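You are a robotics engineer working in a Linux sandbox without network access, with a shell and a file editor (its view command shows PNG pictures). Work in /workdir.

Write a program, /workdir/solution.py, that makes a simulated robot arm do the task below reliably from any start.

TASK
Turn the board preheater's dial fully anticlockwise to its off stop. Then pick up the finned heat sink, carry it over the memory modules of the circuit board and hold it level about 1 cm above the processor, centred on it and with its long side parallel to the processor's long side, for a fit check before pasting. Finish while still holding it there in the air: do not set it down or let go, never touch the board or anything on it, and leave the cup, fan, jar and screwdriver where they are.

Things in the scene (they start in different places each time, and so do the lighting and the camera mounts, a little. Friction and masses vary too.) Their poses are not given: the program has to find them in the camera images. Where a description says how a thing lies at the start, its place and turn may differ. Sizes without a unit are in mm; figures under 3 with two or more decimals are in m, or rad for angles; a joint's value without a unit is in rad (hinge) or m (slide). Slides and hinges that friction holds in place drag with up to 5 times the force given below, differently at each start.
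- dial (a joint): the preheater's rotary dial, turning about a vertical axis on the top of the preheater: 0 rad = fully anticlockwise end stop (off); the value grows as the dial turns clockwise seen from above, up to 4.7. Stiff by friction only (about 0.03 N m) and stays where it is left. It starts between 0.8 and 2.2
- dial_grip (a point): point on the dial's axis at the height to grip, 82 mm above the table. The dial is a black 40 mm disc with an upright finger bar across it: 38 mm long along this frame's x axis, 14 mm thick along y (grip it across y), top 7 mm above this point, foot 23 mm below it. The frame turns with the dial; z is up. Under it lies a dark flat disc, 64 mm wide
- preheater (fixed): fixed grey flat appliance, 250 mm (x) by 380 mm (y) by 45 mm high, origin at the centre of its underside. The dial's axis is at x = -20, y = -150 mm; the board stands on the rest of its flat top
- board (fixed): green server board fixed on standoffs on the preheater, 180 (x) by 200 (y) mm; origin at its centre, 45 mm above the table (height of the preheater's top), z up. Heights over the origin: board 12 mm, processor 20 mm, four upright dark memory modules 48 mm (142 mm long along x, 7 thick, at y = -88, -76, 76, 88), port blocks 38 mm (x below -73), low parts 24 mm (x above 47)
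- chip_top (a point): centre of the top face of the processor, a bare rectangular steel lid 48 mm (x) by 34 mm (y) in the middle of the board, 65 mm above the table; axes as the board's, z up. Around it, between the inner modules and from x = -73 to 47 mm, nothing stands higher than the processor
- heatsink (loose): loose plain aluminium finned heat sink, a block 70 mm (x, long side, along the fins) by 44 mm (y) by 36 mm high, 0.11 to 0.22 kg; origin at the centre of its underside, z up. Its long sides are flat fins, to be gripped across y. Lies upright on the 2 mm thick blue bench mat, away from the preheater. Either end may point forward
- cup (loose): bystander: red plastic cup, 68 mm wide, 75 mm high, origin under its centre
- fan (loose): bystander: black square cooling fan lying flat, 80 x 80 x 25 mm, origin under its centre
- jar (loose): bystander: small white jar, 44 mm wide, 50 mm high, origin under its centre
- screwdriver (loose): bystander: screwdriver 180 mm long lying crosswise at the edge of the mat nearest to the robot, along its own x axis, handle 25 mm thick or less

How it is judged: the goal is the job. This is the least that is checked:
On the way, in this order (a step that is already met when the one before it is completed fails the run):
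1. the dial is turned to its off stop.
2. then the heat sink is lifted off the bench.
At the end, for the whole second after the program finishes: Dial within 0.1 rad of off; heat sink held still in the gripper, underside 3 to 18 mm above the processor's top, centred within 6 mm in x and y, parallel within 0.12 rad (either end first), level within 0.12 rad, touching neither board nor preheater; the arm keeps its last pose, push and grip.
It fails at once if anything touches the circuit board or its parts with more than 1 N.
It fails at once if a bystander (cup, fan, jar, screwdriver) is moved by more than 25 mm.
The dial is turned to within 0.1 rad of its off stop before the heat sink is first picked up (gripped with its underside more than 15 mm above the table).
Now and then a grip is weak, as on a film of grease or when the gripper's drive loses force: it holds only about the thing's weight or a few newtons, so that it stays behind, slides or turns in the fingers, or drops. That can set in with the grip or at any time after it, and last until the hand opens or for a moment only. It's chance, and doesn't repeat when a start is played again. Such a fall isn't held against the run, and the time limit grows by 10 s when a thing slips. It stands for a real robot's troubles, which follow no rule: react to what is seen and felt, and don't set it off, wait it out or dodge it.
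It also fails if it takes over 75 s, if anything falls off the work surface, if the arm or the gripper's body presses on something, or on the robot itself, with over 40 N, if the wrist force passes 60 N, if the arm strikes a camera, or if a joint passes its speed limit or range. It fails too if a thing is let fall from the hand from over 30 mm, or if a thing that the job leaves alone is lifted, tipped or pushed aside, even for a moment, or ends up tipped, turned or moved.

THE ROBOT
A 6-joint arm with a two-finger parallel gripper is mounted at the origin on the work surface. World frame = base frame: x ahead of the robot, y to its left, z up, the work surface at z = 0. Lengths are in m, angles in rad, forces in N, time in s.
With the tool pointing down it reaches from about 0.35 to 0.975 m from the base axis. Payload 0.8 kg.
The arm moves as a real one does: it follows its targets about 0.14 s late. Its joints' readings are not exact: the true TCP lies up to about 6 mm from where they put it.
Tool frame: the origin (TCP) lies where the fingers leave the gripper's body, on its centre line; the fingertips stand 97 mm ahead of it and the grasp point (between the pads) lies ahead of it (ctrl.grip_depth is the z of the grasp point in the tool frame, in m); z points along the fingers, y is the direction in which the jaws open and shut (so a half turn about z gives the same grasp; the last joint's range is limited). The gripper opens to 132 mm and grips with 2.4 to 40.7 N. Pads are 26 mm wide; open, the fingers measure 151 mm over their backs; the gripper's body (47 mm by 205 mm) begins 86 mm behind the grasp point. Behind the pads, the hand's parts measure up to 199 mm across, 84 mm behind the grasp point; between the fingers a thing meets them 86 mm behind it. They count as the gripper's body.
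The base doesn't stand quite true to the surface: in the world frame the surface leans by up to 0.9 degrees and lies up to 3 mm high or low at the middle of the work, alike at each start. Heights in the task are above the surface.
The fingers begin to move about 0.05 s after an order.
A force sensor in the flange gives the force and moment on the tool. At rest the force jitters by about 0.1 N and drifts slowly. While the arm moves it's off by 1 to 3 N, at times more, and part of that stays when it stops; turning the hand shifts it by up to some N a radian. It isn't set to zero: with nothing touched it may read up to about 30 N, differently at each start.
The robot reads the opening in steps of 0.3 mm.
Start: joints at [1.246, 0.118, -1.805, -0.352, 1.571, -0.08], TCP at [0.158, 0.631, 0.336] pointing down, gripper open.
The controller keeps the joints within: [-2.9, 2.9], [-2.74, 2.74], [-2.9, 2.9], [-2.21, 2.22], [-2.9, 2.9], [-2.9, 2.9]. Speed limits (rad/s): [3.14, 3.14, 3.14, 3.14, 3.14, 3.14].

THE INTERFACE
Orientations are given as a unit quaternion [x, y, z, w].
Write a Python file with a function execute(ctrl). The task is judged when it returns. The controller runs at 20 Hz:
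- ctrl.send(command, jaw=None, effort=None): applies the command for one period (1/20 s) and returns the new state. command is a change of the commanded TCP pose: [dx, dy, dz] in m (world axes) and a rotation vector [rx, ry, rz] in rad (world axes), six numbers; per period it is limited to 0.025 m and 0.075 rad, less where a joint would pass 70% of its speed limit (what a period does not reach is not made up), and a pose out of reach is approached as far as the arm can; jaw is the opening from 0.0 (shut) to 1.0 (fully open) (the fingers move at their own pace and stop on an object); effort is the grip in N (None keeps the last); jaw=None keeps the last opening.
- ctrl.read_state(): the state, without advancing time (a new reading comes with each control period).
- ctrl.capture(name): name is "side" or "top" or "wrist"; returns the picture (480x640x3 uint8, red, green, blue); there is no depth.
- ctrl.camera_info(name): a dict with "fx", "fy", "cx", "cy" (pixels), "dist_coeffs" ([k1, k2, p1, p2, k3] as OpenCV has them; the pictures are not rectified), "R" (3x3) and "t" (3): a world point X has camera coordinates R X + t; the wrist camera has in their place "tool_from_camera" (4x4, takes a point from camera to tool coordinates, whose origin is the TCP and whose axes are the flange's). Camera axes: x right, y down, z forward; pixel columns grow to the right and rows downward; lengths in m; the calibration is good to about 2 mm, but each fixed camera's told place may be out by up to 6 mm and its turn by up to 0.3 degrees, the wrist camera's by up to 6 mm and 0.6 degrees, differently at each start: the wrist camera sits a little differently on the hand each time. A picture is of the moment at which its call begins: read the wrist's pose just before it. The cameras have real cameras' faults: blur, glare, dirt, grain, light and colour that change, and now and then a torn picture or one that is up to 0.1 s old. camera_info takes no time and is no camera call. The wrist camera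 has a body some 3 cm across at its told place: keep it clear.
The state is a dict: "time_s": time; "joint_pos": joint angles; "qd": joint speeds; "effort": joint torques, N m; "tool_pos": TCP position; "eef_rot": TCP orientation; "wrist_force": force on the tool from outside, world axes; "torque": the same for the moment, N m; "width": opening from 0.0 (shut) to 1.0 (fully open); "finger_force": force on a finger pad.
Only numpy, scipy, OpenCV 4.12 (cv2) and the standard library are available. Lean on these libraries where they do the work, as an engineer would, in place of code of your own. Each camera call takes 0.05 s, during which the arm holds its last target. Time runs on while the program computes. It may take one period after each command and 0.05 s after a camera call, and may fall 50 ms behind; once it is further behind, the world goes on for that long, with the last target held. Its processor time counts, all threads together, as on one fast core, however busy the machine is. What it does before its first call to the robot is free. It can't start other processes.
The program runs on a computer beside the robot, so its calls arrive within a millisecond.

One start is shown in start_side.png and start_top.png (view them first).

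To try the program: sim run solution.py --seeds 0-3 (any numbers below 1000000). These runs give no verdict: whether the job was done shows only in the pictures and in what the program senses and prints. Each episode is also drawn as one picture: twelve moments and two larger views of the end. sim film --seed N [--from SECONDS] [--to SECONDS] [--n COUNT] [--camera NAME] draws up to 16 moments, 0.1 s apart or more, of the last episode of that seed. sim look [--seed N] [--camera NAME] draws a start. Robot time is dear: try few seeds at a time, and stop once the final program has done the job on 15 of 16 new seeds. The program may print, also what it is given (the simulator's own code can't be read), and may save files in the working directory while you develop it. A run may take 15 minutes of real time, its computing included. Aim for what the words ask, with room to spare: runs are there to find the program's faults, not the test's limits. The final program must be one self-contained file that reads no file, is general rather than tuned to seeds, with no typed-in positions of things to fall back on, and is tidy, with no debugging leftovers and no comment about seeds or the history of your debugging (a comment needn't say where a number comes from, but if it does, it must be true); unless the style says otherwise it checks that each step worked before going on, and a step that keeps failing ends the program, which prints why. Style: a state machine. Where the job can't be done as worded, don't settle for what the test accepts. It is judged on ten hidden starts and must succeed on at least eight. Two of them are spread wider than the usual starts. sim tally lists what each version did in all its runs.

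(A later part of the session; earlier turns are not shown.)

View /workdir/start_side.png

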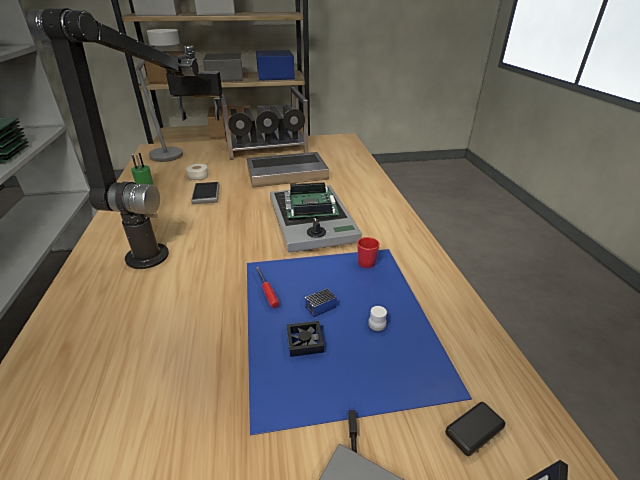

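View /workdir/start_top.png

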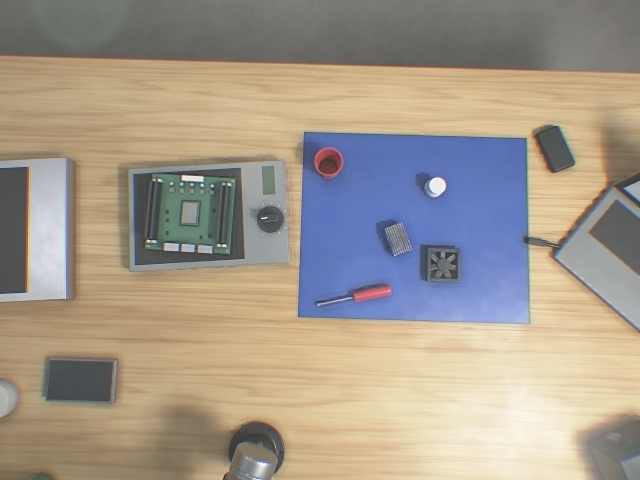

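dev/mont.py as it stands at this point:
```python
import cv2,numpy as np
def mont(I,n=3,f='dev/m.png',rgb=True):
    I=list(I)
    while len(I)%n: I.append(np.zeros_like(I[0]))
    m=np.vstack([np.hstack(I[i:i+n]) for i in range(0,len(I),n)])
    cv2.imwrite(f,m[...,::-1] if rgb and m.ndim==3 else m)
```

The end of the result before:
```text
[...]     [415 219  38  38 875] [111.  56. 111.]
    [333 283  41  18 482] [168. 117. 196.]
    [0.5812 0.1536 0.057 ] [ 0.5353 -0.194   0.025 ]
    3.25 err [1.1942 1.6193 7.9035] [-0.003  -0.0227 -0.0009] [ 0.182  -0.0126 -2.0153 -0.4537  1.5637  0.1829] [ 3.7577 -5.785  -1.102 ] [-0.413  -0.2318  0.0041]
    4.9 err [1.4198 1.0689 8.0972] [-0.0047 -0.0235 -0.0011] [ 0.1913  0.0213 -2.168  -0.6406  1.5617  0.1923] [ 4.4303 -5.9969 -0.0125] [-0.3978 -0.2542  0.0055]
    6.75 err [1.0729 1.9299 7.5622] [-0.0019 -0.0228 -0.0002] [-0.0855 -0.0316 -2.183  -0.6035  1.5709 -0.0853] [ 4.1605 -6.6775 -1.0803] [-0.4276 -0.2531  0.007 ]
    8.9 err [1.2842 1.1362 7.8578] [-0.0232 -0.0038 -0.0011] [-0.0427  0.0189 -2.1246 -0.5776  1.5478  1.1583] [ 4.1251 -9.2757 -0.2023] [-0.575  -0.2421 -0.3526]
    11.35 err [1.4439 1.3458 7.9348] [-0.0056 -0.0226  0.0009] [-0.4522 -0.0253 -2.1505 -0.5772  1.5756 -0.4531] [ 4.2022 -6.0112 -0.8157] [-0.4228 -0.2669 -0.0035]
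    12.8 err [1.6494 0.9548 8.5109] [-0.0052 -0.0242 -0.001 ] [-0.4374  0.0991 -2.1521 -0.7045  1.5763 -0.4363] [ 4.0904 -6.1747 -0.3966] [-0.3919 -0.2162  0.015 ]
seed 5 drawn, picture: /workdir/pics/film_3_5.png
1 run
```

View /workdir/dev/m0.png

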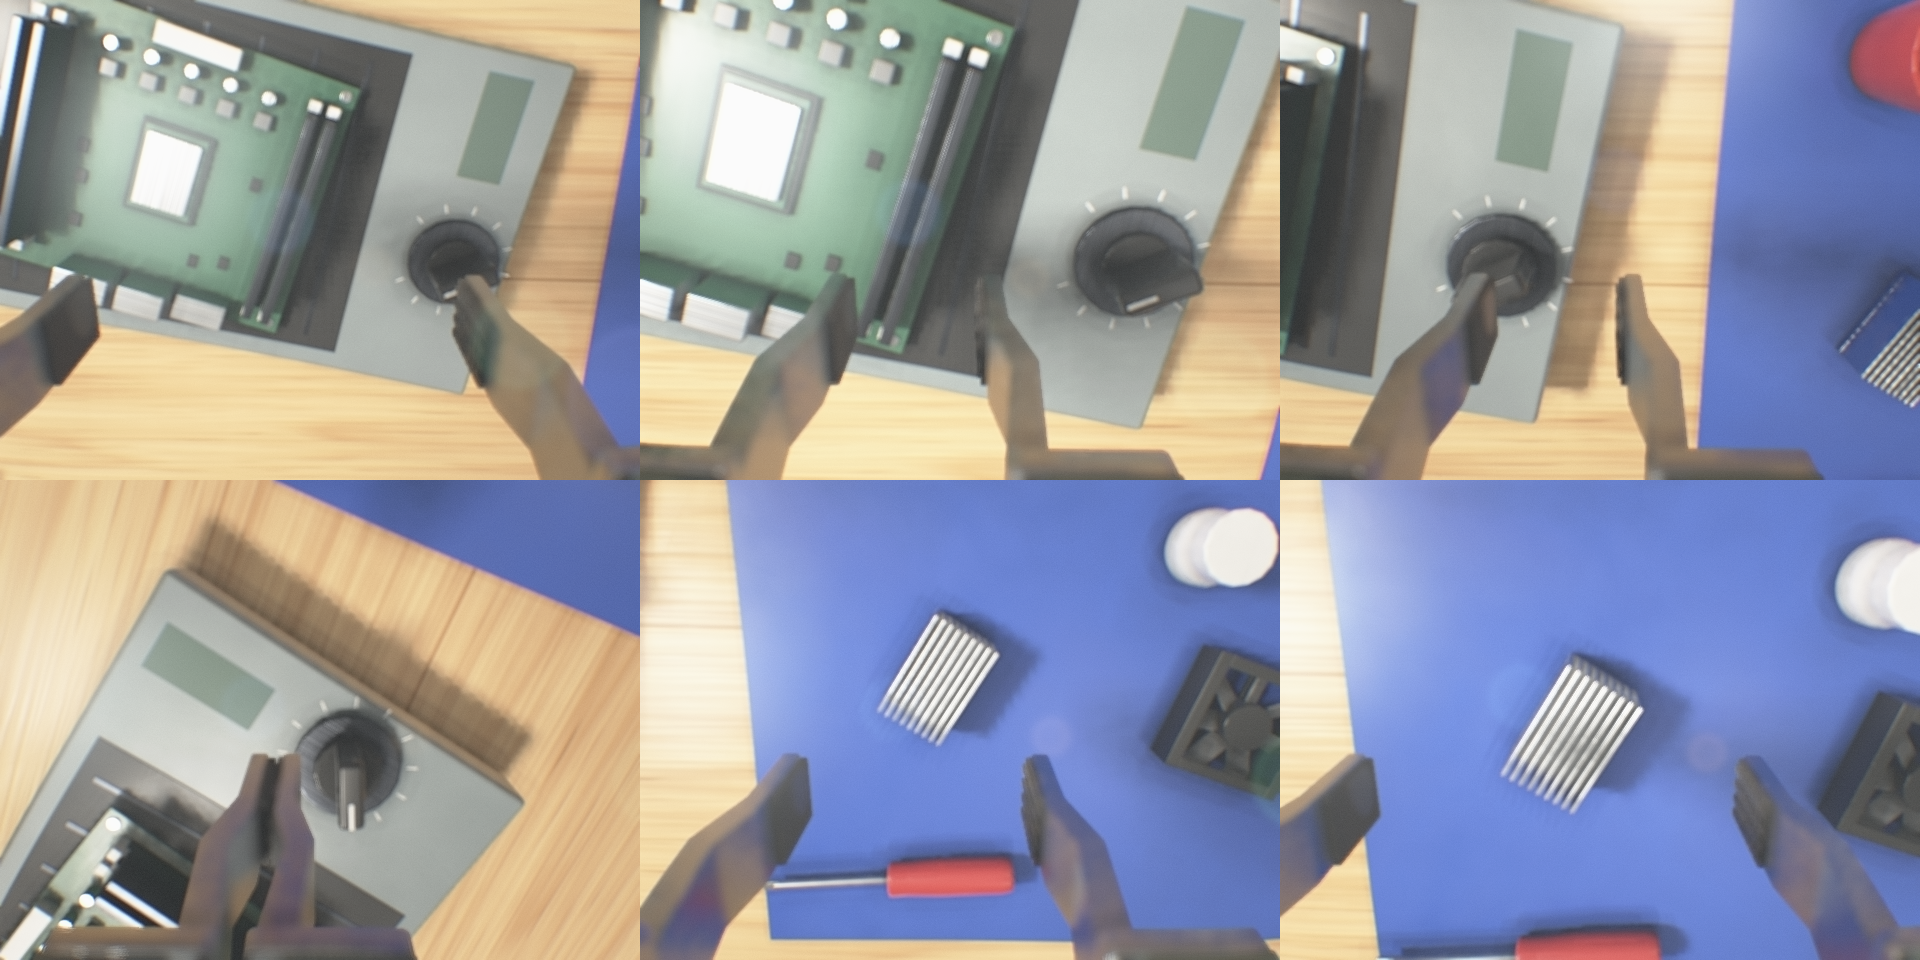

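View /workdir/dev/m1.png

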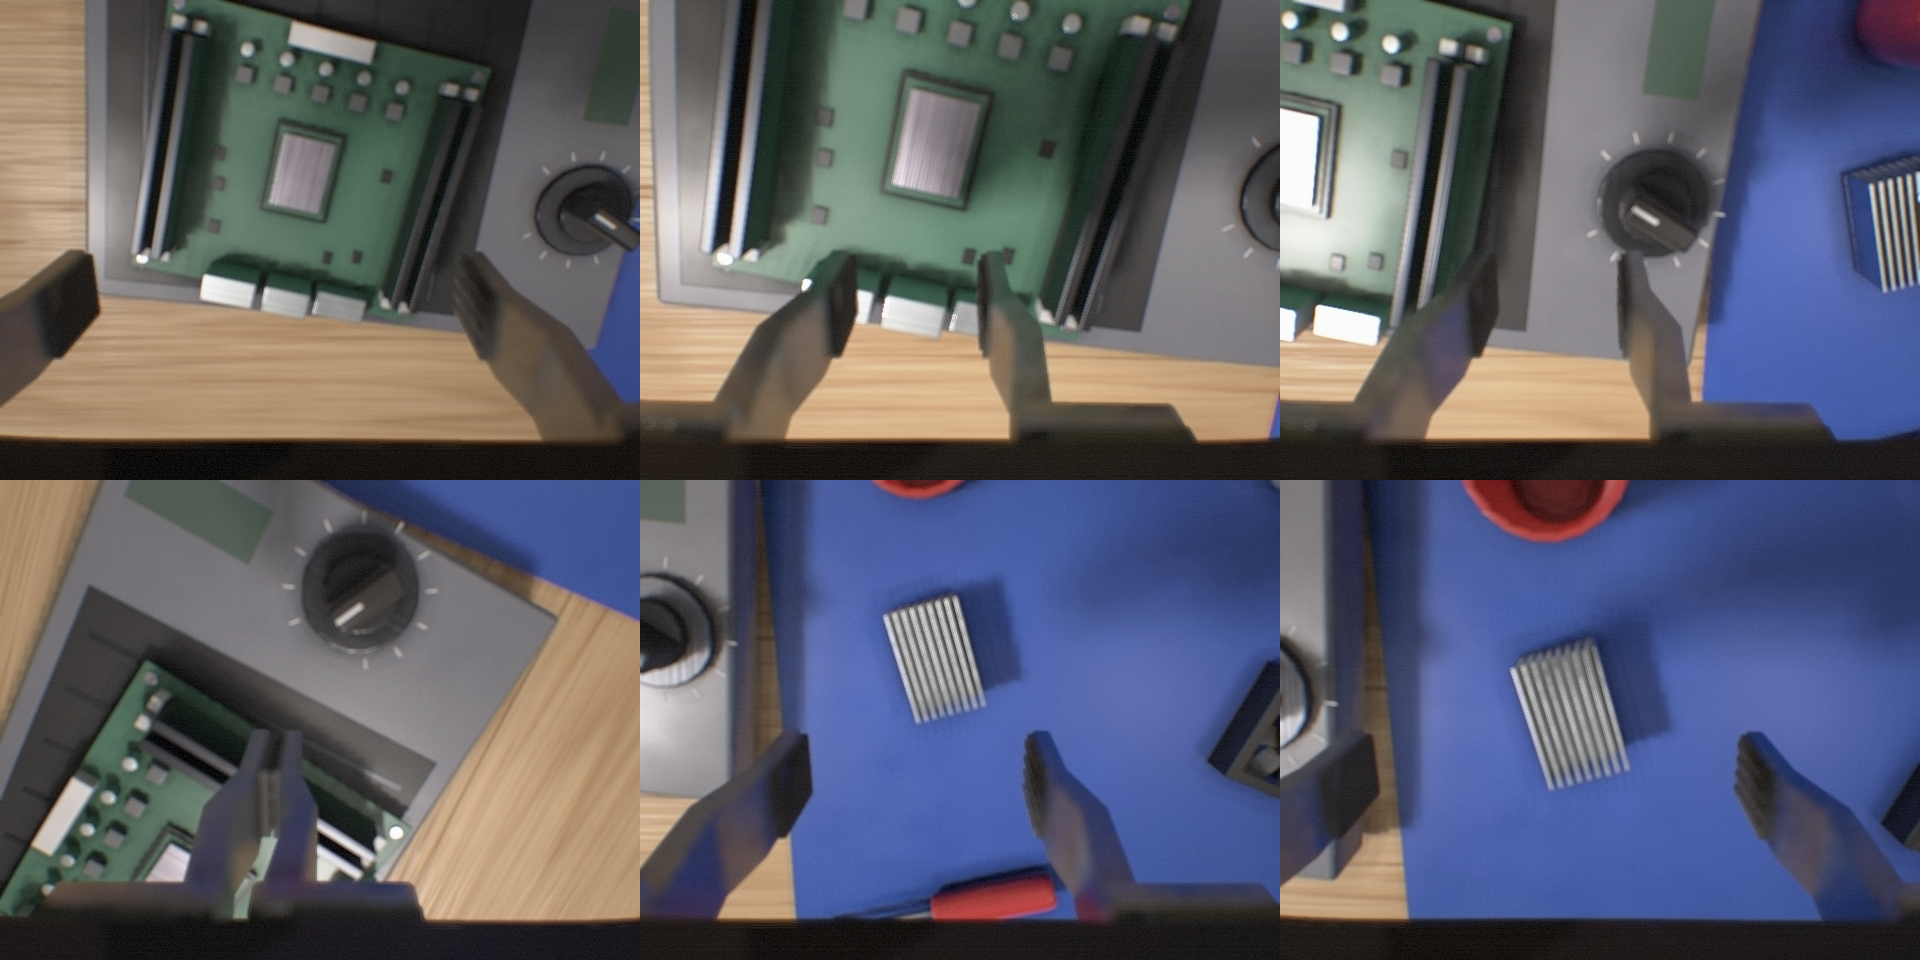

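```bash
cd /workdir; cat > dev/a1.py <<'E'
import pickle,numpy as np,cv2
from scipy.spatial.transform import Rotation as Rot
from mont import mont
np.set_printoptions(precision=4,suppress=True,linewidth=200)
out=[]
for k in (0,1):
    info,shots,log=pickle.load(open(f'dev/sv{k}.pkl','rb'))
    print(info['wrist'],info['top'])
    if k==0:
      for p,q,s in log[40:135:2]:
        print(round(s['time_s'],2),p*1e3,(s['tool_pos']-p)*1e3,(Rot.from_quat(s['eef_rot'])*Rot.from_quat(q).inv()).as_rotvec(),round(s['width'],3),s['wrist_force'].round(1),s['torque'].round(3))
    crops=[[(4,120,140),(6,345,290),(6,275,330),(8,295,250)],[(4,297,140),(6,360,110),(6,275,310),(8,290,235)]][k]
    for i,u,v in crops:
        out.append(cv2.resize(shots[i][3][v-95:v+95,u-95:u+95],None,fx=2.6,fy=2.6,interpolation=cv2.INTER_CUBIC))
mont(out,4)
E
python3 dev/a1.py; python3 -c "import matplotlib"
```

View /workdir/dev/m.png

View /workdir/pics/film_3_5.png

```text
{'fx': 492.0, 'fy': 492.0, 'cx': 319.6, 'cy': 209.0, 'dist_coeffs': array([ 0.16, -0.22,  0.  ,  0.  ,  0.  ]), 'tool_from_camera': array([[-0.0008, -0.9559, -0.2937,  0.0856],
       [ 1.    , -0.0006, -0.0006,  0.0166],
       [ 0.0004, -0.2937,  0.9559, -0.0706],
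       [ 0.    ,  0.    ,  0.    ,  1.    ]])} {'fx': 492.14, 'fy': 492.14, 'cx': 316.42, 'cy': 217.2, 'dist_coeffs': array([0., 0., 0., 0., 0.]), 'R': array([[ 0.0121, -0.9997,  0.0197],
       [-0.9943, -0.0142, -0.106 ],
       [ 0.1063, -0.0183, -0.9942]]), 't': array([-0.1577,  0.54  ,  1.1896])}
2.2 [605.0121 172.8689 301.2147] [-22.5889  15.0805   8.0473] [-0.0084 -0.0191  0.0462] 1.0 [-2.5 -1.1 -6.6] [ 0.104 -0.019 -0.04 ]
2.3 [615.2002 162.5015 300.6114] [-16.7759   7.2788   7.7398] [-0.0173 -0.0206  0.029 ] 1.0 [-1.3 -2.9 -5.8] [ 0.037 -0.016 -0.04 ]
2.4 [621.5084 156.0824 300.2379] [-11.1136   4.4698   7.9058] [-0.011 -0.021  0.017] 1.0 [-2.9 -2.1 -5.5] [ 0.093 -0.011 -0.045]
2.5 [624.6012 152.9351 300.0548] [-5.6969  2.0458  8.2759] [-0.0095 -0.0227  0.0078] 1.0 [-2.4 -2.5 -6.2] [ 0.103 -0.033 -0.048]
2.6 [625.4895 152.0312 300.0022] [-2.0329  1.0738  8.0054] [-0.0071 -0.0225  0.002 ] 1.0 [-2.3 -2.5 -5.6] [ 0.102 -0.019 -0.041]
2.7 [625.526  151.9941 300.    ] [-0.1054  0.9223  7.7418] [-0.0061 -0.0224 -0.0005] 1.0 [-2.7 -2.9 -5.2] [ 0.1   -0.017 -0.037]
2.8 [625.526  151.9941 300.    ] [0.5232 1.7306 7.7865] [-0.0022 -0.0222 -0.0007] 1.0 [-2.6 -2.4 -5.9] [ 0.098 -0.014 -0.027]
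2.9 [625.526  151.9941 300.    ] [0.6748 2.7515 7.8401] [ 0.005  -0.0212 -0.0007] 1.0 [-2.7 -2.4 -6.3] [ 0.143 -0.006 -0.032]
3.0 [625.526  151.9941 300.    ] [0.7583 2.606  7.8439] [-0.0006 -0.0222  0.0002] 1.0 [-2.1 -2.6 -5.8] [ 0.095 -0.002 -0.027]
3.1 [625.526  151.9941 300.    ] [0.7674 2.9019 7.8807] [-0.0003 -0.0223  0.0006] 1.0 [-2.4 -2.5 -6.3] [ 0.122 -0.007 -0.022]
3.2 [625.526  151.9941 300.    ] [0.7453 2.9583 7.8716] [-0.0019 -0.0225  0.0011] 1.0 [-2.3 -2.6 -5.8] [ 0.114 -0.008 -0.029]
3.35 [625.4912 151.9941 299.9131] [0.7762 3.0862 8.0536] [-0.0033 -0.0229  0.0015] 1.0 [-1.9 -2.9 -5.7] [ 0.114 -0.001 -0.016]
3.45 [624.7276 151.9941 298.0041] [1.5565 3.1952 9.9714] [-0.0037 -0.0234  0.0018] 0.903 [-2.5 -2.8 -6. ] [ 0.111  0.004 -0.028]
3.55 [622.4205 151.9941 292.2363] [ 4.3556  3.3686 16.3785] [-0.0033 -0.0274  0.002 ] 0.754 [-2.  -2.8 -5.8] [ 0.108  0.012 -0.035]
3.65 [618.4709 151.9941 282.3623] [ 9.0587  3.5405 26.4637] [-0.0016 -0.0376  0.0015] 0.601 [-2.  -3.  -4.9] [ 0.119 -0.022 -0.033]
3.75 [613.3198 151.9941 269.4845] [ 9.9767  2.649  28.6088] [-0.003  -0.0325  0.0006] 0.445 [-2.5 -2.1 -4.2] [ 0.093 -0.002 -0.027]
3.85 [607.7322 151.9941 255.5155] [ 9.5266  1.739  27.4079] [-0.0041 -0.0259 -0.0005] 0.353 [-2.4 -2.3 -4.1] [ 0.089  0.002 -0.023]
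3.95 [602.5811 151.9941 242.6377] [ 9.3322  0.9767 26.4846] [-0.0042 -0.025  -0.0017] 0.341 [-1.4 -2.1 -4.9] [ 0.099 -0.008 -0.02 ]
4.05 [598.6314 151.9941 232.7637] [ 8.0631  0.2405 23.0128] [-0.0044 -0.0236 -0.0028] 0.341 [-0.6 -3.2 -6.1] [ 0.094  0.007 -0.028]
4.15 [596.3243 151.9941 226.9959] [ 6.0074 -0.3756 17.8523] [-0.0044 -0.0228 -0.0038] 0.341 [-2.8 -2.3 -5.5] [ 0.109  0.001 -0.024]
4.25 [595.5607 151.9941 225.0869] [ 3.7248 -0.5823 12.4755] [-0.0051 -0.0223 -0.004 ] 0.341 [-1.8 -2.3 -5.8] [ 0.08   0.007 -0.034]
4.35 [595.526  151.9941 225.    ] [ 2.3239 -0.0219  9.5222] [-0.0047 -0.0231 -0.0031] 0.341 [-1.8 -2.4 -5.7] [ 0.1    0.002 -0.017]
4.45 [595.526  151.9941 225.    ] [1.9001 0.6237 8.917 ] [-0.0044 -0.0244 -0.0022] 0.341 [-1.4 -2.2 -5.1] [ 0.096  0.005 -0.015]
4.55 [595.526  151.9941 225.    ] [1.5923 1.2578 8.6887] [-0.0044 -0.0245 -0.001 ] 0.341 [-1.4 -2.4 -5.2] [ 0.096  0.016 -0.023]
4.65 [595.526  151.9941 225.    ] [1.3009 1.8262 8.4374] [-0.0045 -0.0241 -0.0001] 0.341 [-1.2 -2.8 -5.3] [ 0.088  0.002 -0.027]
4.75 [595.526  151.9941 225.    ] [1.0654 2.311  8.2785] [-0.0046 -0.0238  0.0008] 0.341 [-1.7 -2.5 -5.3] [ 0.1   -0.005 -0.02 ]
4.85 [595.526  151.9941 225.    ] [0.8815 2.7609 8.1371] [-0.0046 -0.0236  0.0016] 0.341 [-1.2 -2.6 -5.7] [ 0.105  0.014 -0.018]
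5.0 [595.5328 151.8923 225.0102] [0.8665 2.8055 8.0718] [-0.0048 -0.0235  0.0015] 0.341 [-1.6 -2.5 -5.8] [ 0.101  0.005 -0.019]
5.1 [595.6865 149.5863 225.2408] [0.6376 5.2076 7.7782] [-0.0046 -0.0234  0.0016] 0.341 [-1.3 -2.8 -5.8] [ 0.103  0.001 -0.017]
5.2 [596.1712 142.3161 225.9678] [ 0.3041 10.9413  6.6835] [-0.0037 -0.0226  0.002 ] 0.341 [-1.9 -1.7 -6.2] [ 0.142  0.006 -0.022]
5.3 [597.0483 129.1594 227.2835] [ 0.1482 17.6763  4.2093] [-0.0042 -0.0204  0.0019] 0.341 [-2.5 -1.1 -6.4] [ 0.139 -0.    -0.031]
5.4 [598.278  110.713  229.1281] [-0.4344 24.0276  1.6587] [-0.0052 -0.0174  0.0012] 0.341 [-2.6 -0.6 -6.1] [ 0.128  0.009 -0.029]
5.5 [599.7483  88.6587 231.3335] [-0.2718 28.8341  2.3734] [-0.0055 -0.0196  0.0002] 0.341 [-3.6 -1.8 -6.2] [ 0.13  -0.001 -0.033]
5.6 [601.3036  65.3295 233.6665] [-0.0504 30.9574  3.1705] [-0.0064 -0.0216 -0.0011] 0.341 [-2.3 -0.6 -5.4] [ 0.127 -0.008 -0.022]
5.7 [602.7739  43.2752 235.8719] [-0.054  30.0224  3.2258] [-0.0077 -0.0214 -0.002 ] 0.341 [-1.5 -2.  -5.6] [ 0.097 -0.007 -0.027]
5.8 [604.0037  24.8288 237.7165] [ 0.2049 26.103   3.7434] [-0.0079 -0.0218 -0.0029] 0.341 [-1.7 -2.2 -6. ] [ 0.096 -0.01  -0.027]
5.9 [604.8808  11.6721 239.0322] [ 0.0311 18.583   3.6435] [-0.0078 -0.0204 -0.0056] 0.341 [-1.8 -2.7 -5.6] [ 0.093 -0.017 -0.046]
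6.0 [605.3655   4.4019 239.7592] [-0.4643  6.9689  3.3664] [-0.0066 -0.018  -0.013 ] 0.341 [-2.2 -2.4 -6.2] [ 0.091 -0.012 -0.024]
6.1 [605.5192   2.0959 239.9898] [-0.9192  0.4687  3.6284] [-0.0072 -0.0168 -0.0127] 0.341 [-2.5 -2.6 -6.2] [ 0.115 -0.003 -0.025]
6.2 [605.526    1.9941 240.    ] [-1.2194  1.2619  3.8911] [-0.0107 -0.016  -0.0034] 0.341 [-1.5 -2.2 -6.2] [ 0.096 -0.005 -0.028]
6.3 [605.526    1.9941 240.    ] [-1.0718  3.5338  4.3076] [ 0.002  -0.0173  0.0002] 0.341 [-1.2 -2.9 -6.3] [ 0.155  0.001 -0.021]
6.4 [605.526    1.9941 240.    ] [-0.5706  3.6748  5.3144] [-0.008  -0.0182  0.0033] 0.341 [-2.7 -3.  -6.2] [ 0.099 -0.008 -0.034]
6.5 [605.526    1.9941 240.    ] [0.3291 4.8732 6.763 ] [-0.0055 -0.0212  0.0051] 0.341 [-2.6 -3.2 -6.4] [ 0.131 -0.009 -0.031]
6.6 [605.526    1.9941 240.    ] [0.7529 6.0948 7.3488] [ 0.0031 -0.0228  0.0054] 0.341 [-2.8 -2.5 -6.3] [ 0.189 -0.01  -0.03 ]
6.7 [605.526    1.9941 240.    ] [0.9449 3.4996 7.6373] [-0.0035 -0.0228  0.0025] 0.341 [-1.7 -2.3 -6.3] [ 0.1   -0.01  -0.031]
6.85 [605.533    2.0011 240.    ] [1.0686 1.9583 7.8449] [-0.0042 -0.0229  0.0005] 0.341 [-1.7 -2.4 -5.7] [ 0.097  0.005 -0.021]
6.95 [605.6972   2.1653 240.    ] [0.986  1.2271 7.9806] [-0.0042 -0.0231  0.0094] 0.243 [-1.9 -2.1 -6.3] [ 0.095 -0.003 -0.031]
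7.05 [606.2359   2.704  240.    ] [0.5929 0.5812 8.1524] [-0.0045 -0.0234  0.0315] 0.095 [-2.2 -2.3 -5.9] [ 0.1   -0.002 -0.032]
{'fx': 492.0, 'fy': 492.0, 'cx': 319.6, 'cy': 209.0, 'dist_coeffs': array([ 0.16, -0.22,  0.  ,  0.  ,  0.  ]), 'tool_from_camera': array([[-0.0008, -0.9559, -0.2937,  0.0856],
       [ 1.    , -0.0006, -0.0006,  0.0166],
       [ 0.0004, -0.2937,  0.9559, -0.0706],
       [ 0.    ,  0.    ,  0.    ,  1.    ]])} {'fx': 492.14, 'fy': 492.14, 'cx': 316.42, 'cy': 217.2, 'dist_coeffs': array([0., 0., 0., 0., 0.]), 'R': array([[-0.0161, -0.9998,  0.0104],
       [-0.9952,  0.015 , -0.0969],
       [ 0.0967, -0.0119, -0.9952]]), 't': array([-0.1394,  0.5316,  1.1785])}
Traceback (most recent call last):
  File "<string>", line 1, in <module>
    import matplotlib
ModuleNotFoundError: No module named 'matplotlib'
```

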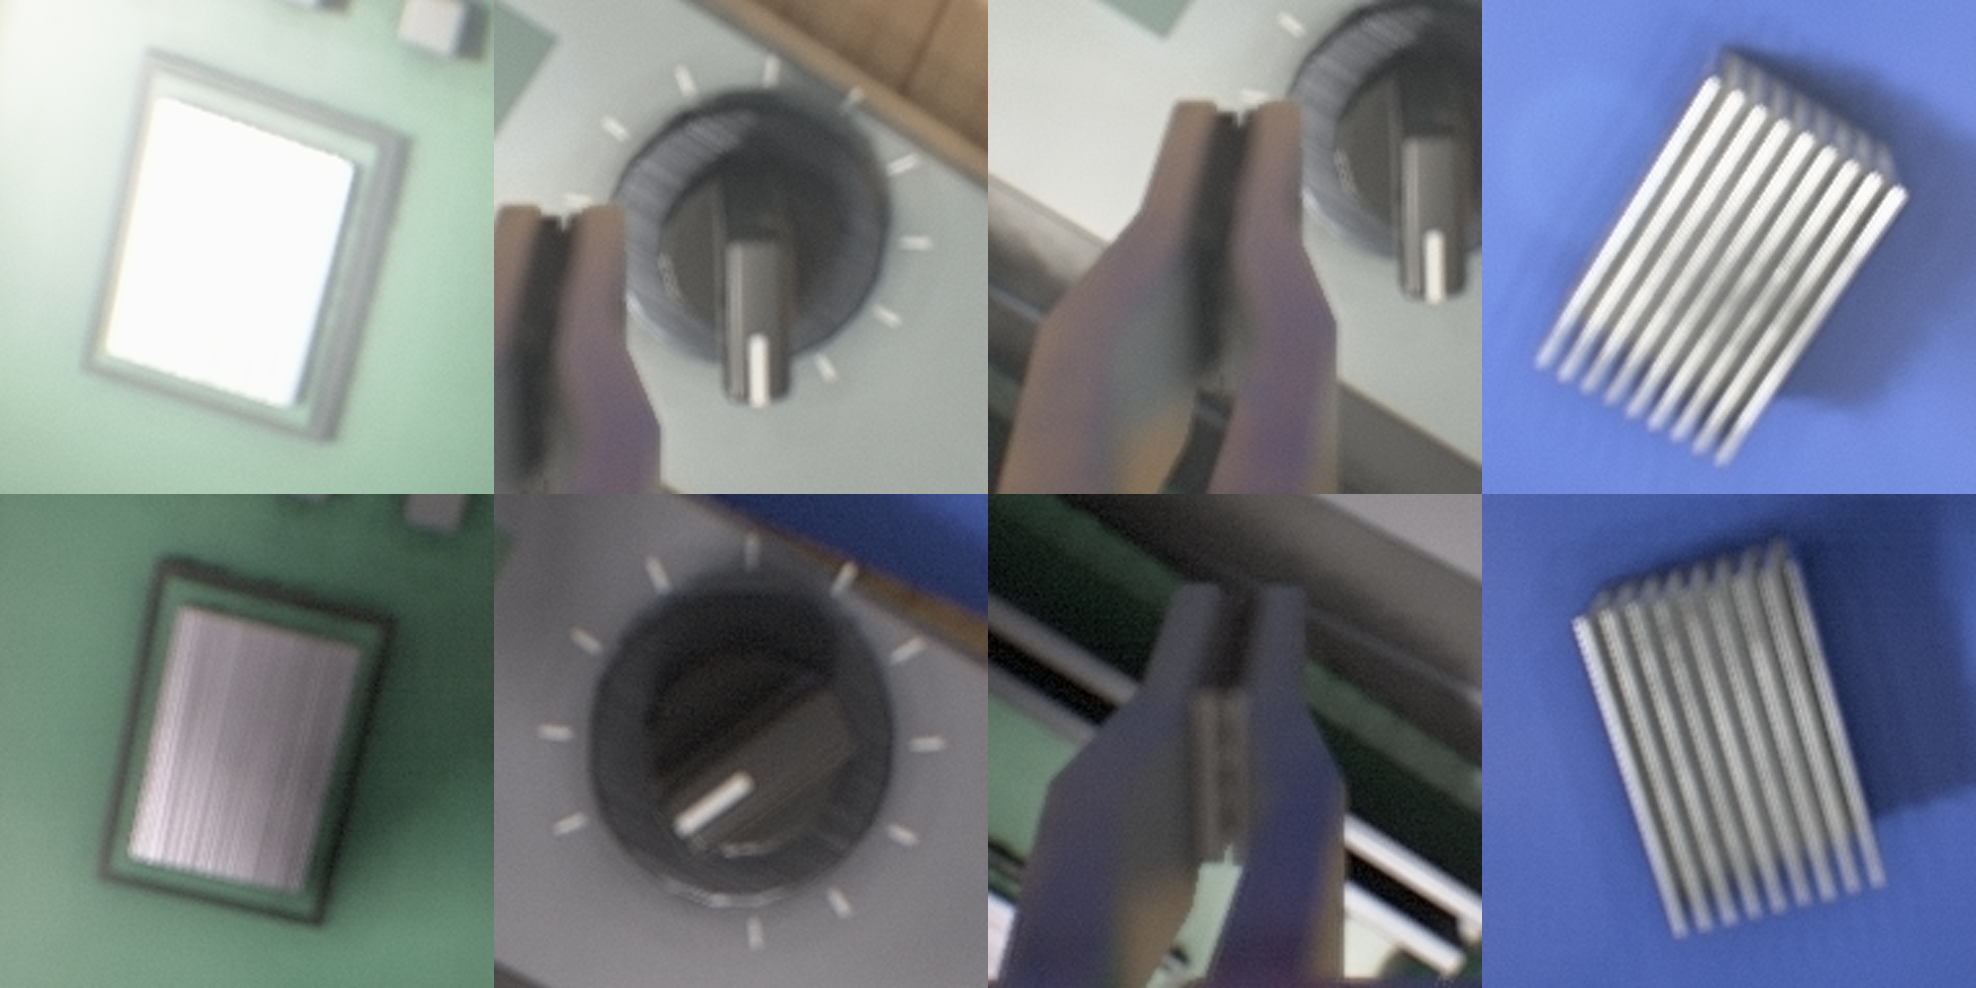

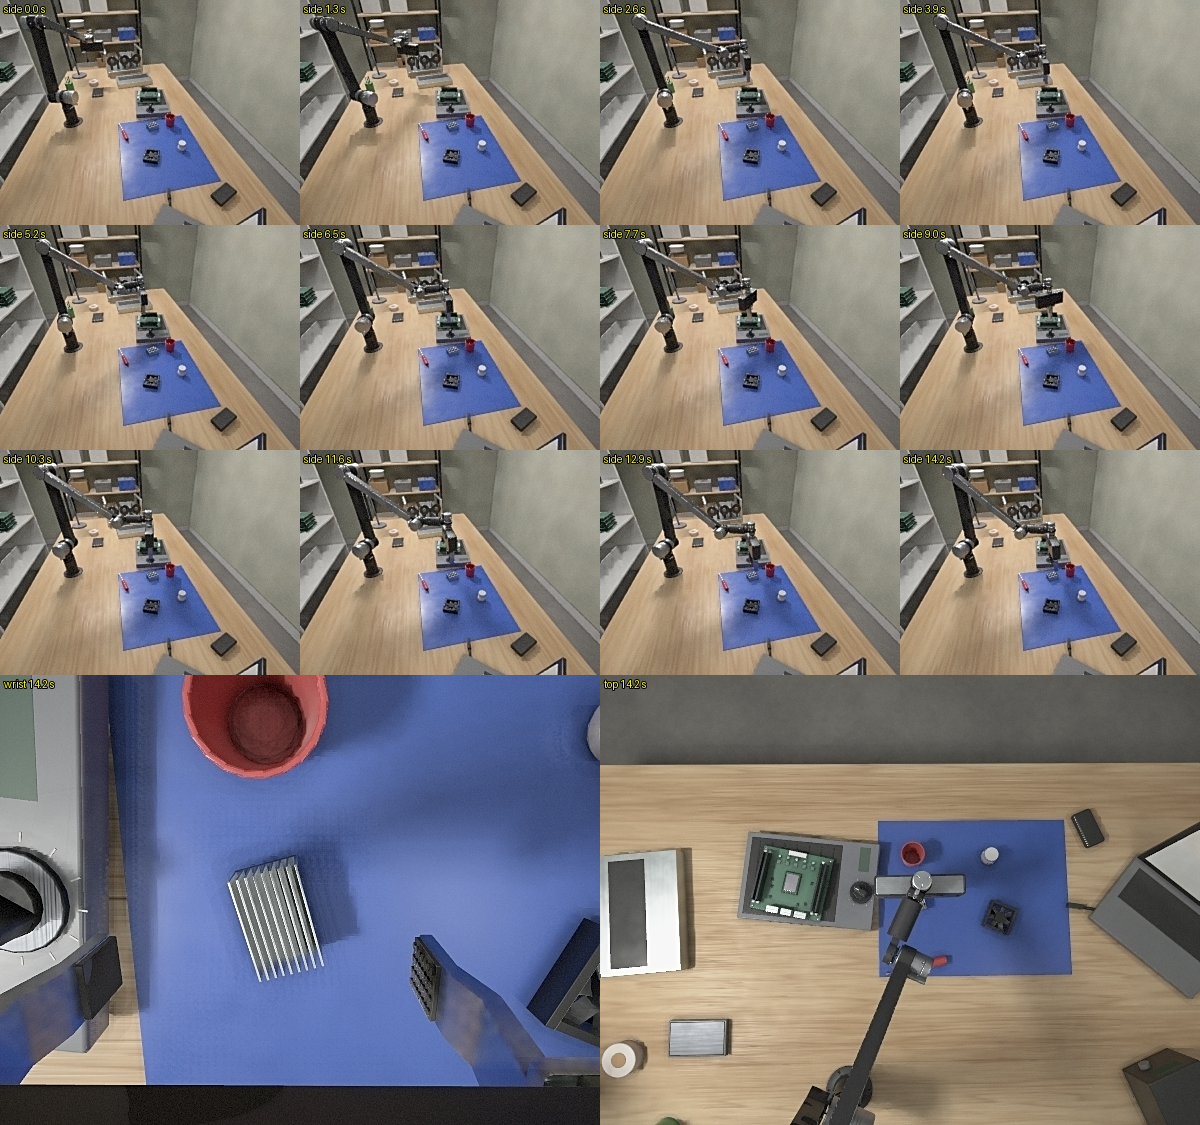

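```bash
cd /workdir; cat > dev/vis.py <<'E'
"""Turn the preheater off, then hold the heat sink just above the processor.

The top camera tells roughly where things are. The wrist camera, whose mount is
calibrated on the dial's scale, measures them and watches the heat sink in the
hand. The job itself is the state machine in class Job.

Poses are 4x4 matrices; units are m, rad, N and s.
"""
from enum import Enum, auto

import cv2
import numpy as np
from scipy import ndimage
from scipy.optimize import least_squares
from scipy.spatial.transform import Rotation

MM = 1e-3

# Heights above the work surface.
MAT_Z = 2 * MM
PREHEATER_Z = 45 * MM
BOARD_Z = 57 * MM
CHIP_Z = 65 * MM
DIAL_GRIP_Z = 82 * MM
BAR_TOP_Z = 89 * MM
MODULE_Z = 93 * MM

# Shapes. The scale's frame lies on the dial's axis, with the preheater's axes.
BAR_WIDTH = 14 * MM
TICK_RADIUS = 40 * MM
TICK_ANGLES = np.radians(45 - 30 * np.arange(10))
TICKS = TICK_RADIUS * np.c_[np.cos(TICK_ANGLES), np.sin(TICK_ANGLES), np.zeros(10)]
POINTER_SPAN = (5 * MM, 18 * MM)
LID_HALF = np.array([24, 17]) * MM
SINK_LENGTH, SINK_WIDTH, SINK_HEIGHT = 70 * MM, 44 * MM, 36 * MM
FIN_PITCH = 6.05 * MM
FIN_Y = FIN_PITCH * (np.arange(8) - 3.5)


# ---------------------------------------------------------------- geometry

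def pose(position=(0, 0, 0), rotvec=(0, 0, 0)):
    matrix = np.eye(4)
    matrix[:3, :3] = cv2.Rodrigues(np.array(rotvec, float))[0]
    matrix[:3, 3] = position
    return matrix


def shift(x=0.0, y=0.0, z=0.0):
    return pose((x, y, z))


def turn(yaw):
    return pose(rotvec=(0, 0, yaw))


def apply(frame, points):
    return np.asarray(points) @ frame[:3, :3].T + frame[:3, 3]


def rotvec_of(frame):
    return Rotation.from_matrix(frame[:3, :3]).as_rotvec()


def yaw_of(frame):
    return np.arctan2(frame[1, 0], frame[0, 0])


def wrap(angle, period=2 * np.pi):
    return (angle + period / 2) % period - period / 2


def flat(x, y):
    """Points of a frame's xy plane, from arrays that broadcast together."""
    return np.stack(np.broadcast_arrays(x, y, 0.0), axis=-1)


def grid(half_x, half_y, step):
    """The x and y of each pixel of a patch centred on a frame's origin."""
    nx, ny = round(half_x / step), round(half_y / step)
    return np.meshgrid(np.arange(-nx, nx + 1) * step, np.arange(-ny, ny + 1) * step)


inv = np.linalg.inv


# ------------------------------------------------------------------ vision

class View:
    """An undistorted picture and the pose it was taken from."""

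    def __init__(self, image, info, camera, tool=None):
        self.matrix = np.array([[info["fx"], 0, info["cx"]], [0, info["fy"], info["cy"]], [0, 0, 1]])
        self.rgb = cv2.undistort(image, self.matrix, np.array(info["dist_coeffs"])).astype(np.float32)
        # Bare metal and white paint stand out best from the mat and the board in red.
        self.red = cv2.GaussianBlur(self.rgb[..., 0], (0, 0), 0.7)
        self.camera = camera
        self.tool = tool

    def project(self, points, camera=None):
        rays = apply(inv(self.camera if camera is None else camera), points) @ self.matrix.T
        return rays[..., :2] / rays[..., 2:]

    def sample(self, frame, points):
        """Brightness at points given in a frame."""
        pixels = self.project(apply(frame, points))
        return ndimage.map_coordinates(self.red, [pixels[..., 1], pixels[..., 0]], order=1, mode="nearest")

    def patch(self, image, frame, half, step):
        """The image resampled on a square of a frame's xy plane, laid out as grid() is."""
        n = round(half / step)
        plane = self.matrix @ (inv(self.camera) @ frame)[:3, [0, 1, 3]]
        scale = np.array([[step, 0, -n * step], [0, step, -n * step], [0, 0, 1]])
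        return cv2.warpPerspective(image, plane @ scale, (2 * n + 1, 2 * n + 1),
                                   flags=cv2.INTER_LINEAR | cv2.WARP_INVERSE_MAP,
                                   borderMode=cv2.BORDER_REPLICATE)

    def match(self, image, template, guess, half, yaws):
        """Best frame in the plane of guess for a template of 1 mm per pixel."""
        template = (template - template.mean()).astype(np.float32)
        best_score, best = -np.inf, guess
        for yaw in yaws:
            frame = guess @ turn(yaw)
            scores = cv2.matchTemplate(self.patch(image, frame, half, MM), template, cv2.TM_CCORR)
            _, score, _, at = cv2.minMaxLoc(scores)
            if score > best_score:
                offset = (np.array(at) - (np.array(scores.shape[::-1]) - 1) / 2) * MM
                best_score, best = score, frame @ shift(*offset)
        return best

    def thin_lines(self, size, full):
        """Bright marks narrower than size pixels, from 0 to 1 at a contrast of about full."""
        kernel = cv2.getStructuringElement(cv2.MORPH_ELLIPSE, (size, size))
        return np.tanh(cv2.morphologyEx(self.red, cv2.MORPH_TOPHAT, kernel) / full)


def peak_centres(profiles, offsets):
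    """Centre and height of the main peak of each profile (along the last axis)."""
    top = profiles.argmax(-1)[..., None]
    index = np.arange(len(offsets))
    floor = np.maximum(np.where(index <= top, profiles, np.inf).min(-1),
                       np.where(index >= top, profiles, np.inf).min(-1))
    height = profiles.max(-1) - floor
    weight = np.maximum(profiles - (floor + height / 2)[..., None], 0)
    run = np.cumsum(weight == 0, axis=-1)
    weight = weight * (run == np.take_along_axis(run, top, -1)) + 1e-9
    return weight @ offsets / weight.sum(-1), height


class BenchMap:
    """The top camera's picture as a map of the arm's reach at one height."""
    HALF, STEP = 1.0, 2 * MM

    def __init__(self, view, z):
        self.z = z
        self.rgb = view.patch(cv2.GaussianBlur(view.rgb, (0, 0), 1.0), shift(z=z), self.HALF, self.STEP) + 1

    def frame(self, pixel, yaw=0.0):
        return shift(*(np.array(pixel) * self.STEP - self.HALF), self.z) @ turn(yaw)

    def pixel(self, frame):
        return np.round((frame[:2, 3] + self.HALF) / self.STEP).astype(int)

    def box(self, outline):
        """Frame (x along the long side), length and width of an outline."""
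        centre, (a, b), degrees = cv2.minAreaRect(outline)
        yaw = np.radians(degrees if a >= b else degrees + 90)
        return self.frame(centre, yaw), max(a, b) * self.STEP, min(a, b) * self.STEP


def outlines(mask, least_width):
    kernel = cv2.getStructuringElement(cv2.MORPH_ELLIPSE, (least_width, least_width))
    mask = cv2.morphologyEx(mask.astype(np.uint8), cv2.MORPH_OPEN, kernel)
    return cv2.findContours(mask, cv2.RETR_EXTERNAL, cv2.CHAIN_APPROX_SIMPLE)[0]


def spot_chip_and_dial(view):
    """Rough frames of the processor and of the dial's scale from the top camera, or None."""
    bench = BenchMap(view, BOARD_Z)
    red, green, blue = cv2.split(bench.rgb)
    boxes = [bench.box(outline) for outline in outlines((green > 1.15 * red) & (green > 1.02 * blue), 3)]
    boxes = [box for box in boxes if box[1] < 0.26 and box[2] > 0.10]
    if not boxes:
        return None
    board = min(boxes, key=lambda box: abs(box[1] - 0.2) + abs(box[2] - 0.18))[0]

    # The dial is a dark spot with grey all around it, beside the board.
    x, y = grid(0.3, 0.3, bench.STEP)
    near = view.patch(view.rgb, board, 0.3, bench.STEP)
    grey = cv2.blur(near.min(-1), (3, 3))
    around = [np.roll(grey, (round(20 * np.sin(a)), round(20 * np.cos(a))), (0, 1))
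              for a in np.arange(12) * np.pi / 6]
    contrast = np.sort(around, axis=0)[2] / (cv2.blur(near.max(-1), (15, 15)) + 10)
    contrast[(np.hypot(x, y) < 0.135) | (np.hypot(x, y) > 0.25)] = 0
    at = np.unravel_index(contrast.argmax(), contrast.shape)
    if contrast[at] < 1.0:
        return None
    axes = turn(np.round(np.arctan2(x[at], -y[at]) / (np.pi / 2)) * np.pi / 2)
    return board @ shift(z=CHIP_Z - BOARD_Z) @ axes, board @ shift(x[at], y[at], PREHEATER_Z - BOARD_Z) @ axes


def spot_sinks(view):
    """Rough top frames of the things on the mat that may be the heat sink, likeliest first."""
    bench = BenchMap(view, MAT_Z + SINK_HEIGHT)
    red, green, blue = cv2.split(bench.rgb)
    blueness = (blue - red) / (blue + red)
    mats = outlines(blueness > 0.15, 5)
    if not mats:
        return []
    mat = np.zeros(red.shape, np.uint8)
    cv2.fillConvexPoly(mat, cv2.convexHull(max(mats, key=cv2.contourArea)), 1)
    grey = (mat > 0) & (blueness < 0.55 * np.median(blueness[mat > 0])) & (red < 1.3 * green)
    boxes = [bench.box(outline) for outline in outlines(grey, 7)]
    boxes.sort(key=lambda box: abs(box[1] - SINK_LENGTH) + abs(box[2] - SINK_WIDTH))
    return [frame for frame, _, width in boxes if width > SINK_WIDTH / 2]


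def find_ticks(view, guess):
    """The scale's frame, the ticks that are seen and their pixels, or None."""
    x, y = grid(48 * MM, 48 * MM, MM)
    template = np.zeros(x.shape)
    for c, s in TICKS[:, :2] / TICK_RADIUS:
        template += np.exp(-((x * c + y * s - TICK_RADIUS) / (4 * MM)) ** 2 - ((y * c - x * s) / (1.5 * MM)) ** 2)
    template -= ndimage.gaussian_filter(template, 3)
    frame = view.match(view.thin_lines(9, 15), template, guess, 80 * MM, np.arange(-0.6, 0.6, 0.03))

    along, across = np.linspace(-6.5, 6.5, 53) * MM, np.linspace(-3.5, 3.5, 29) * MM
    seen, found = [], []
    for tick, angle in zip(TICKS, TICK_ANGLES):
        local = shift(*tick) @ turn(angle)
        profile = view.sample(frame @ local, flat(along[18:35, None], across)).mean(0)
        side, height = peak_centres(profile, across)
        left, on, right = view.sample(frame @ local, flat(along, side + np.c_[[-2.5, 0, 2.5]] * MM))
        radial, length_height = peak_centres(ndimage.gaussian_filter1d(on - (left + right) / 2, 2), along)
        if height > 6 and length_height > 0.6 * height:
            seen.append(tick)
            found.append(apply(local, (radial, side, 0)))
    if len(seen) < 6:
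        return None
    seen, found = np.array(seen), np.array(found)
    _, agree = cv2.estimateAffinePartial2D(seen[:, :2] / MM, found[:, :2] / MM, ransacReprojThreshold=0.8)
    agree = agree.ravel() > 0
    if agree.sum() < 6:
        return None
    return frame, seen[agree], view.project(apply(frame, found[agree]))


def find_pointer(view, scale):
    """Direction of the white line on the dial's bar in the scale's frame, or None."""
    top = scale @ shift(z=BAR_TOP_Z - PREHEATER_Z)
    along = np.linspace(POINTER_SPAN[0] + MM, POINTER_SPAN[1] - MM, 12)
    strip = flat(along, np.c_[[-3, 0, 3]] * MM)
    angles = np.radians(np.arange(-180, 180))
    values = view.sample(top, np.array([apply(turn(a), strip) for a in angles]))
    contrast = np.percentile(values[:, 1] - np.maximum(values[:, 0], values[:, 2]), 30, axis=-1)
    best = contrast.argmax()
    if contrast[best] < 12:
        return None
    return wrap(angles[best] + peak_centres(np.roll(contrast, 180 - best)[160:201], angles[160:201])[0])


def find_lid(view, guess):
    """The frame of the processor's lid, its corners and their pixels, or None."""
    x, y = grid(*(LID_HALF + 5 * MM), MM)
    outside = np.maximum(abs(x) - LID_HALF[0], abs(y) - LID_HALF[1]) / (1.5 * MM)
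    detail = np.tanh((view.red - cv2.GaussianBlur(view.red, (0, 0), 6)) / 15)
    frame = view.match(detail, -outside * np.exp(-outside ** 2 / 2), guess, 60 * MM, np.arange(-0.3, 0.3, 0.03))

    across = np.linspace(-2.5, 2.5, 21) * MM
    lines = []
    for side in range(4):
        edge = turn(side * np.pi / 2) @ shift(LID_HALF[side % 2])
        along = np.linspace(-0.85, 0.85, 20) * LID_HALF[1 - side % 2]
        inner, outer = (view.sample(frame @ edge, flat(across + d, along[:, None])) for d in (-0.5 * MM, 0.5 * MM))
        offset, height = peak_centres(ndimage.uniform_filter1d(inner - outer, 3, axis=0), across)
        points = apply(edge, flat(offset, along))[height > 4, :2]
        if len(points) < 12:
            return None
        dx, dy, x0, y0 = cv2.fitLine(np.float32(points / MM), cv2.DIST_HUBER, 0.2, 0.01, 0.001).ravel()
        line = np.array([-dy, dx, (dy * x0 - dx * y0) * MM])
        if np.median(abs(points @ line[:2] + line[2])) > 0.3 * MM:
            return None
        lines.append(line)
    crossings = np.cross(lines, np.roll(lines, -1, axis=0))
    found = flat(*(crossings[:, :2] / crossings[:, 2:]).T)
    corners = flat(*(LID_HALF * [(1, 1), (-1, 1), (-1, -1), (1, -1)]).T)
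    if abs(found - found.mean(0) - corners).max() > 2 * MM:
        return None
    return frame @ shift(*found.mean(0)), corners, view.project(apply(frame, found))


def fit_fins(view, guess):
    """Refine the heat sink's top frame on its eight fins, except along them; None if they are not there."""
    along = np.linspace(-24, 28, 14) * MM
    across = np.linspace(-0.55, 0.55, 23) * FIN_PITCH
    points = flat(along[:, None, None], FIN_Y[:, None] + across)
    profiles = sum(view.sample(guess @ shift(d), points) for d in (-MM, 0, MM)) / 3
    offset, height = peak_centres(profiles, across)
    clear = height > max(5, 0.2 * np.median(height))
    if clear[:, 1:-1].mean(0).min() < 0.4:
        return None
    fin_y = np.broadcast_to(FIN_Y, clear.shape)[clear]
    eye = (inv(guess) @ view.camera)[:3, 3]
    seen = flat(along[:, None], FIN_Y + offset)[clear]

    def change(p):
        return pose((p[1] * eye[0] / eye[2], p[0], p[1]), (0, p[2], p[3]))

    def misses(p):
        back = inv(change(p))
        origin = apply(back, eye)
        rays = apply(back, seen) - origin
        return (origin[1] - rays[:, 1] * origin[2] / rays[:, 2] - fin_y) / MM

    fit = least_squares(misses, np.zeros(4), loss="soft_l1", f_scale=0.1, x_scale=(MM, MM, 0.02, 0.02), ftol=1e-4)
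    return guess @ change(fit.x) if np.median(abs(fit.fun)) < 0.3 else None


def fin_ends(view, top):
    """Where the stripes of the fins begin and end along x of the heat sink's top frame."""
    along = np.arange(-50, 50.1, 0.25) * MM
    left, on, right = (view.sample(top, flat(along[:, None], FIN_Y[1:-1] + d * FIN_PITCH)) for d in (-0.5, 0, 0.5))
    stripes = ndimage.gaussian_filter1d(np.median(on - (left + right) / 2, axis=1), 2)
    runs, _ = ndimage.label(stripes > 0.25 * np.median(stripes[abs(along) < 30 * MM]))
    run = along[runs == runs[len(along) // 2]]
    return run[0], run[-1]


def find_sink(view, guess, half, yaws):
    """The top frame of the upright heat sink near the plane of guess, or None."""
    x, y = grid(SINK_LENGTH / 2 + 4 * MM, SINK_WIDTH / 2 + 6 * MM, MM)
    inside = (abs(x) <= SINK_LENGTH / 2) & (abs(y) <= 4.25 * FIN_PITCH)
    top = view.match(view.thin_lines(13, 40), -np.cos(2 * np.pi * y / FIN_PITCH) * inside, guess, half, yaws)
    for _ in range(2):
        top = fit_fins(view, top)
        if top is None:
            return None
        rear, front = fin_ends(view, top)
        top = top @ shift((rear + front) / 2)
    return top
E
cat > dev/a2.py <<'E'
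import pickle,time
from vis import *
from mont import mont
np.set_printoptions(precision=4,suppress=True,linewidth=200)
def tool(s): return pose(s['tool_pos'],Rotation.from_quat(s['eef_rot']).as_rotvec())
def fixed(im,ci):
    T=np.eye(4);T[:3,:3]=ci['R'];T[:3,3]=ci['t'];return View(im,ci,inv(T))
def d(T): return None if T is None else (T[:3,3]*1e3).round(1).tolist()+rotvec_of(T).round(3).tolist()
if __name__=='__main__':
  for k in (0,1):
    info,shots,log=pickle.load(open(f'dev/sv{k}.pkl','rb'))
    t=time.time();v=fixed(shots[0][3],info['top']); chip,dial=spot_chip_and_dial(v); sk=spot_sinks(v); print(d(chip),d(dial),[d(s) for s in sk],time.time()-t)
    for tag,c,s,im in shots[3:9]:
        v=View(im,info['wrist'],tool(s)@info['wrist']['tool_from_camera']); t=time.time()
        if tag[0]!='h':
            r=find_ticks(v,dial)
            if r:
                ok,rv,tv=cv2.solvePnP(r[1],r[2],v.matrix,None); T=v.camera@pose(tv.ravel(),rv.ravel())
                print(tag,'ticks',d(r[0]),len(r[1]),d(T),find_pointer(v,r[0]))
            r=find_lid(v,chip)
            if r:
                ok,rv,tv=cv2.solvePnP(r[1],r[2],v.matrix,None); T=v.camera@pose(tv.ravel(),rv.ravel())
                print(tag,'lid',d(r[0]),d(T))
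        else:
            r=find_sink(v,sk[0],.08,np.arange(-1.57,1.57,.04)); print(tag,d(r),r is not None and fin_ends(v,r))
        print('   ',time.time()-t)
  out=[]
  for i in range(1,10):
    im=cv2.imread(f'pics/look_{i}.png' if i<9 else 'start_top.png')[...,::-1].copy(); v=fixed(im,info['top'])
    for T in list(spot_chip_and_dial(v))+spot_sinks(v)[:1]:
        p=v.project(apply(T,[(0,0,0),(.05,0,0)])).round().astype(int); cv2.line(im,p[0],p[1],(255,0,255),1);cv2.circle(im,p[0],3,(255,255,0),-1)
    out.append(im[80:340,60:560])
  mont(out)
E
python3 dev/a2.py
```

View /workdir/dev/m.png

```text
[668.3, 228.4, 65.0, 0.0, 0.0, -0.434] [587.7, 45.3, 45.0, 0.0, 0.0, -0.434] [[531.0, -214.6, 38.0, 0.0, 0.0, 2.601], [613.2, -377.4, 38.0, 0.0, 0.0, 2.034], [499.9, -411.1, 38.0, 0.0, 0.0, 1.225]] 0.1320352554321289
board_hi lid [644.4, 237.4, 65.0, 0.0, 0.0, -0.314] [646.3, 234.4, 74.4, 0.023, -0.038, -0.337]
    0.07231736183166504
board_lo lid [644.8, 237.6, 65.0, 0.0, 0.0, -0.344] [646.0, 234.0, 73.8, 0.041, -0.043, -0.341]
    0.07504987716674805
    0.0674428939819336
    0.07292389869689941
hs None False
    0.04640078544616699
hs2 None False
    0.044359445571899414
[579.8, 151.0, 65.0, 0.0, 0.0, -0.228] [549.7, -41.1, 45.0, 0.0, 0.0, -0.228] [[532.9, -193.7, 38.0, 0.0, 0.0, 0.278], [653.8, -410.1, 38.0, 0.0, 0.0, 2.214], [474.6, -431.0, 38.0, 0.0, 0.0, 1.19]] 0.10279583930969238
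board_hi lid [580.8, 150.2, 65.0, 0.0, 0.0, -0.228] [580.6, 150.2, 64.5, 0.03, -0.039, -0.238]
    0.0681149959564209
board_lo lid [581.2, 149.5, 65.0, 0.0, 0.0, -0.228] [581.1, 149.5, 65.2, 0.049, -0.052, -0.236]
    0.06353592872619629
    0.06689906120300293
    0.06638431549072266
hs None False
    0.04583549499511719
hs2 None False
    0.04648399353027344
```

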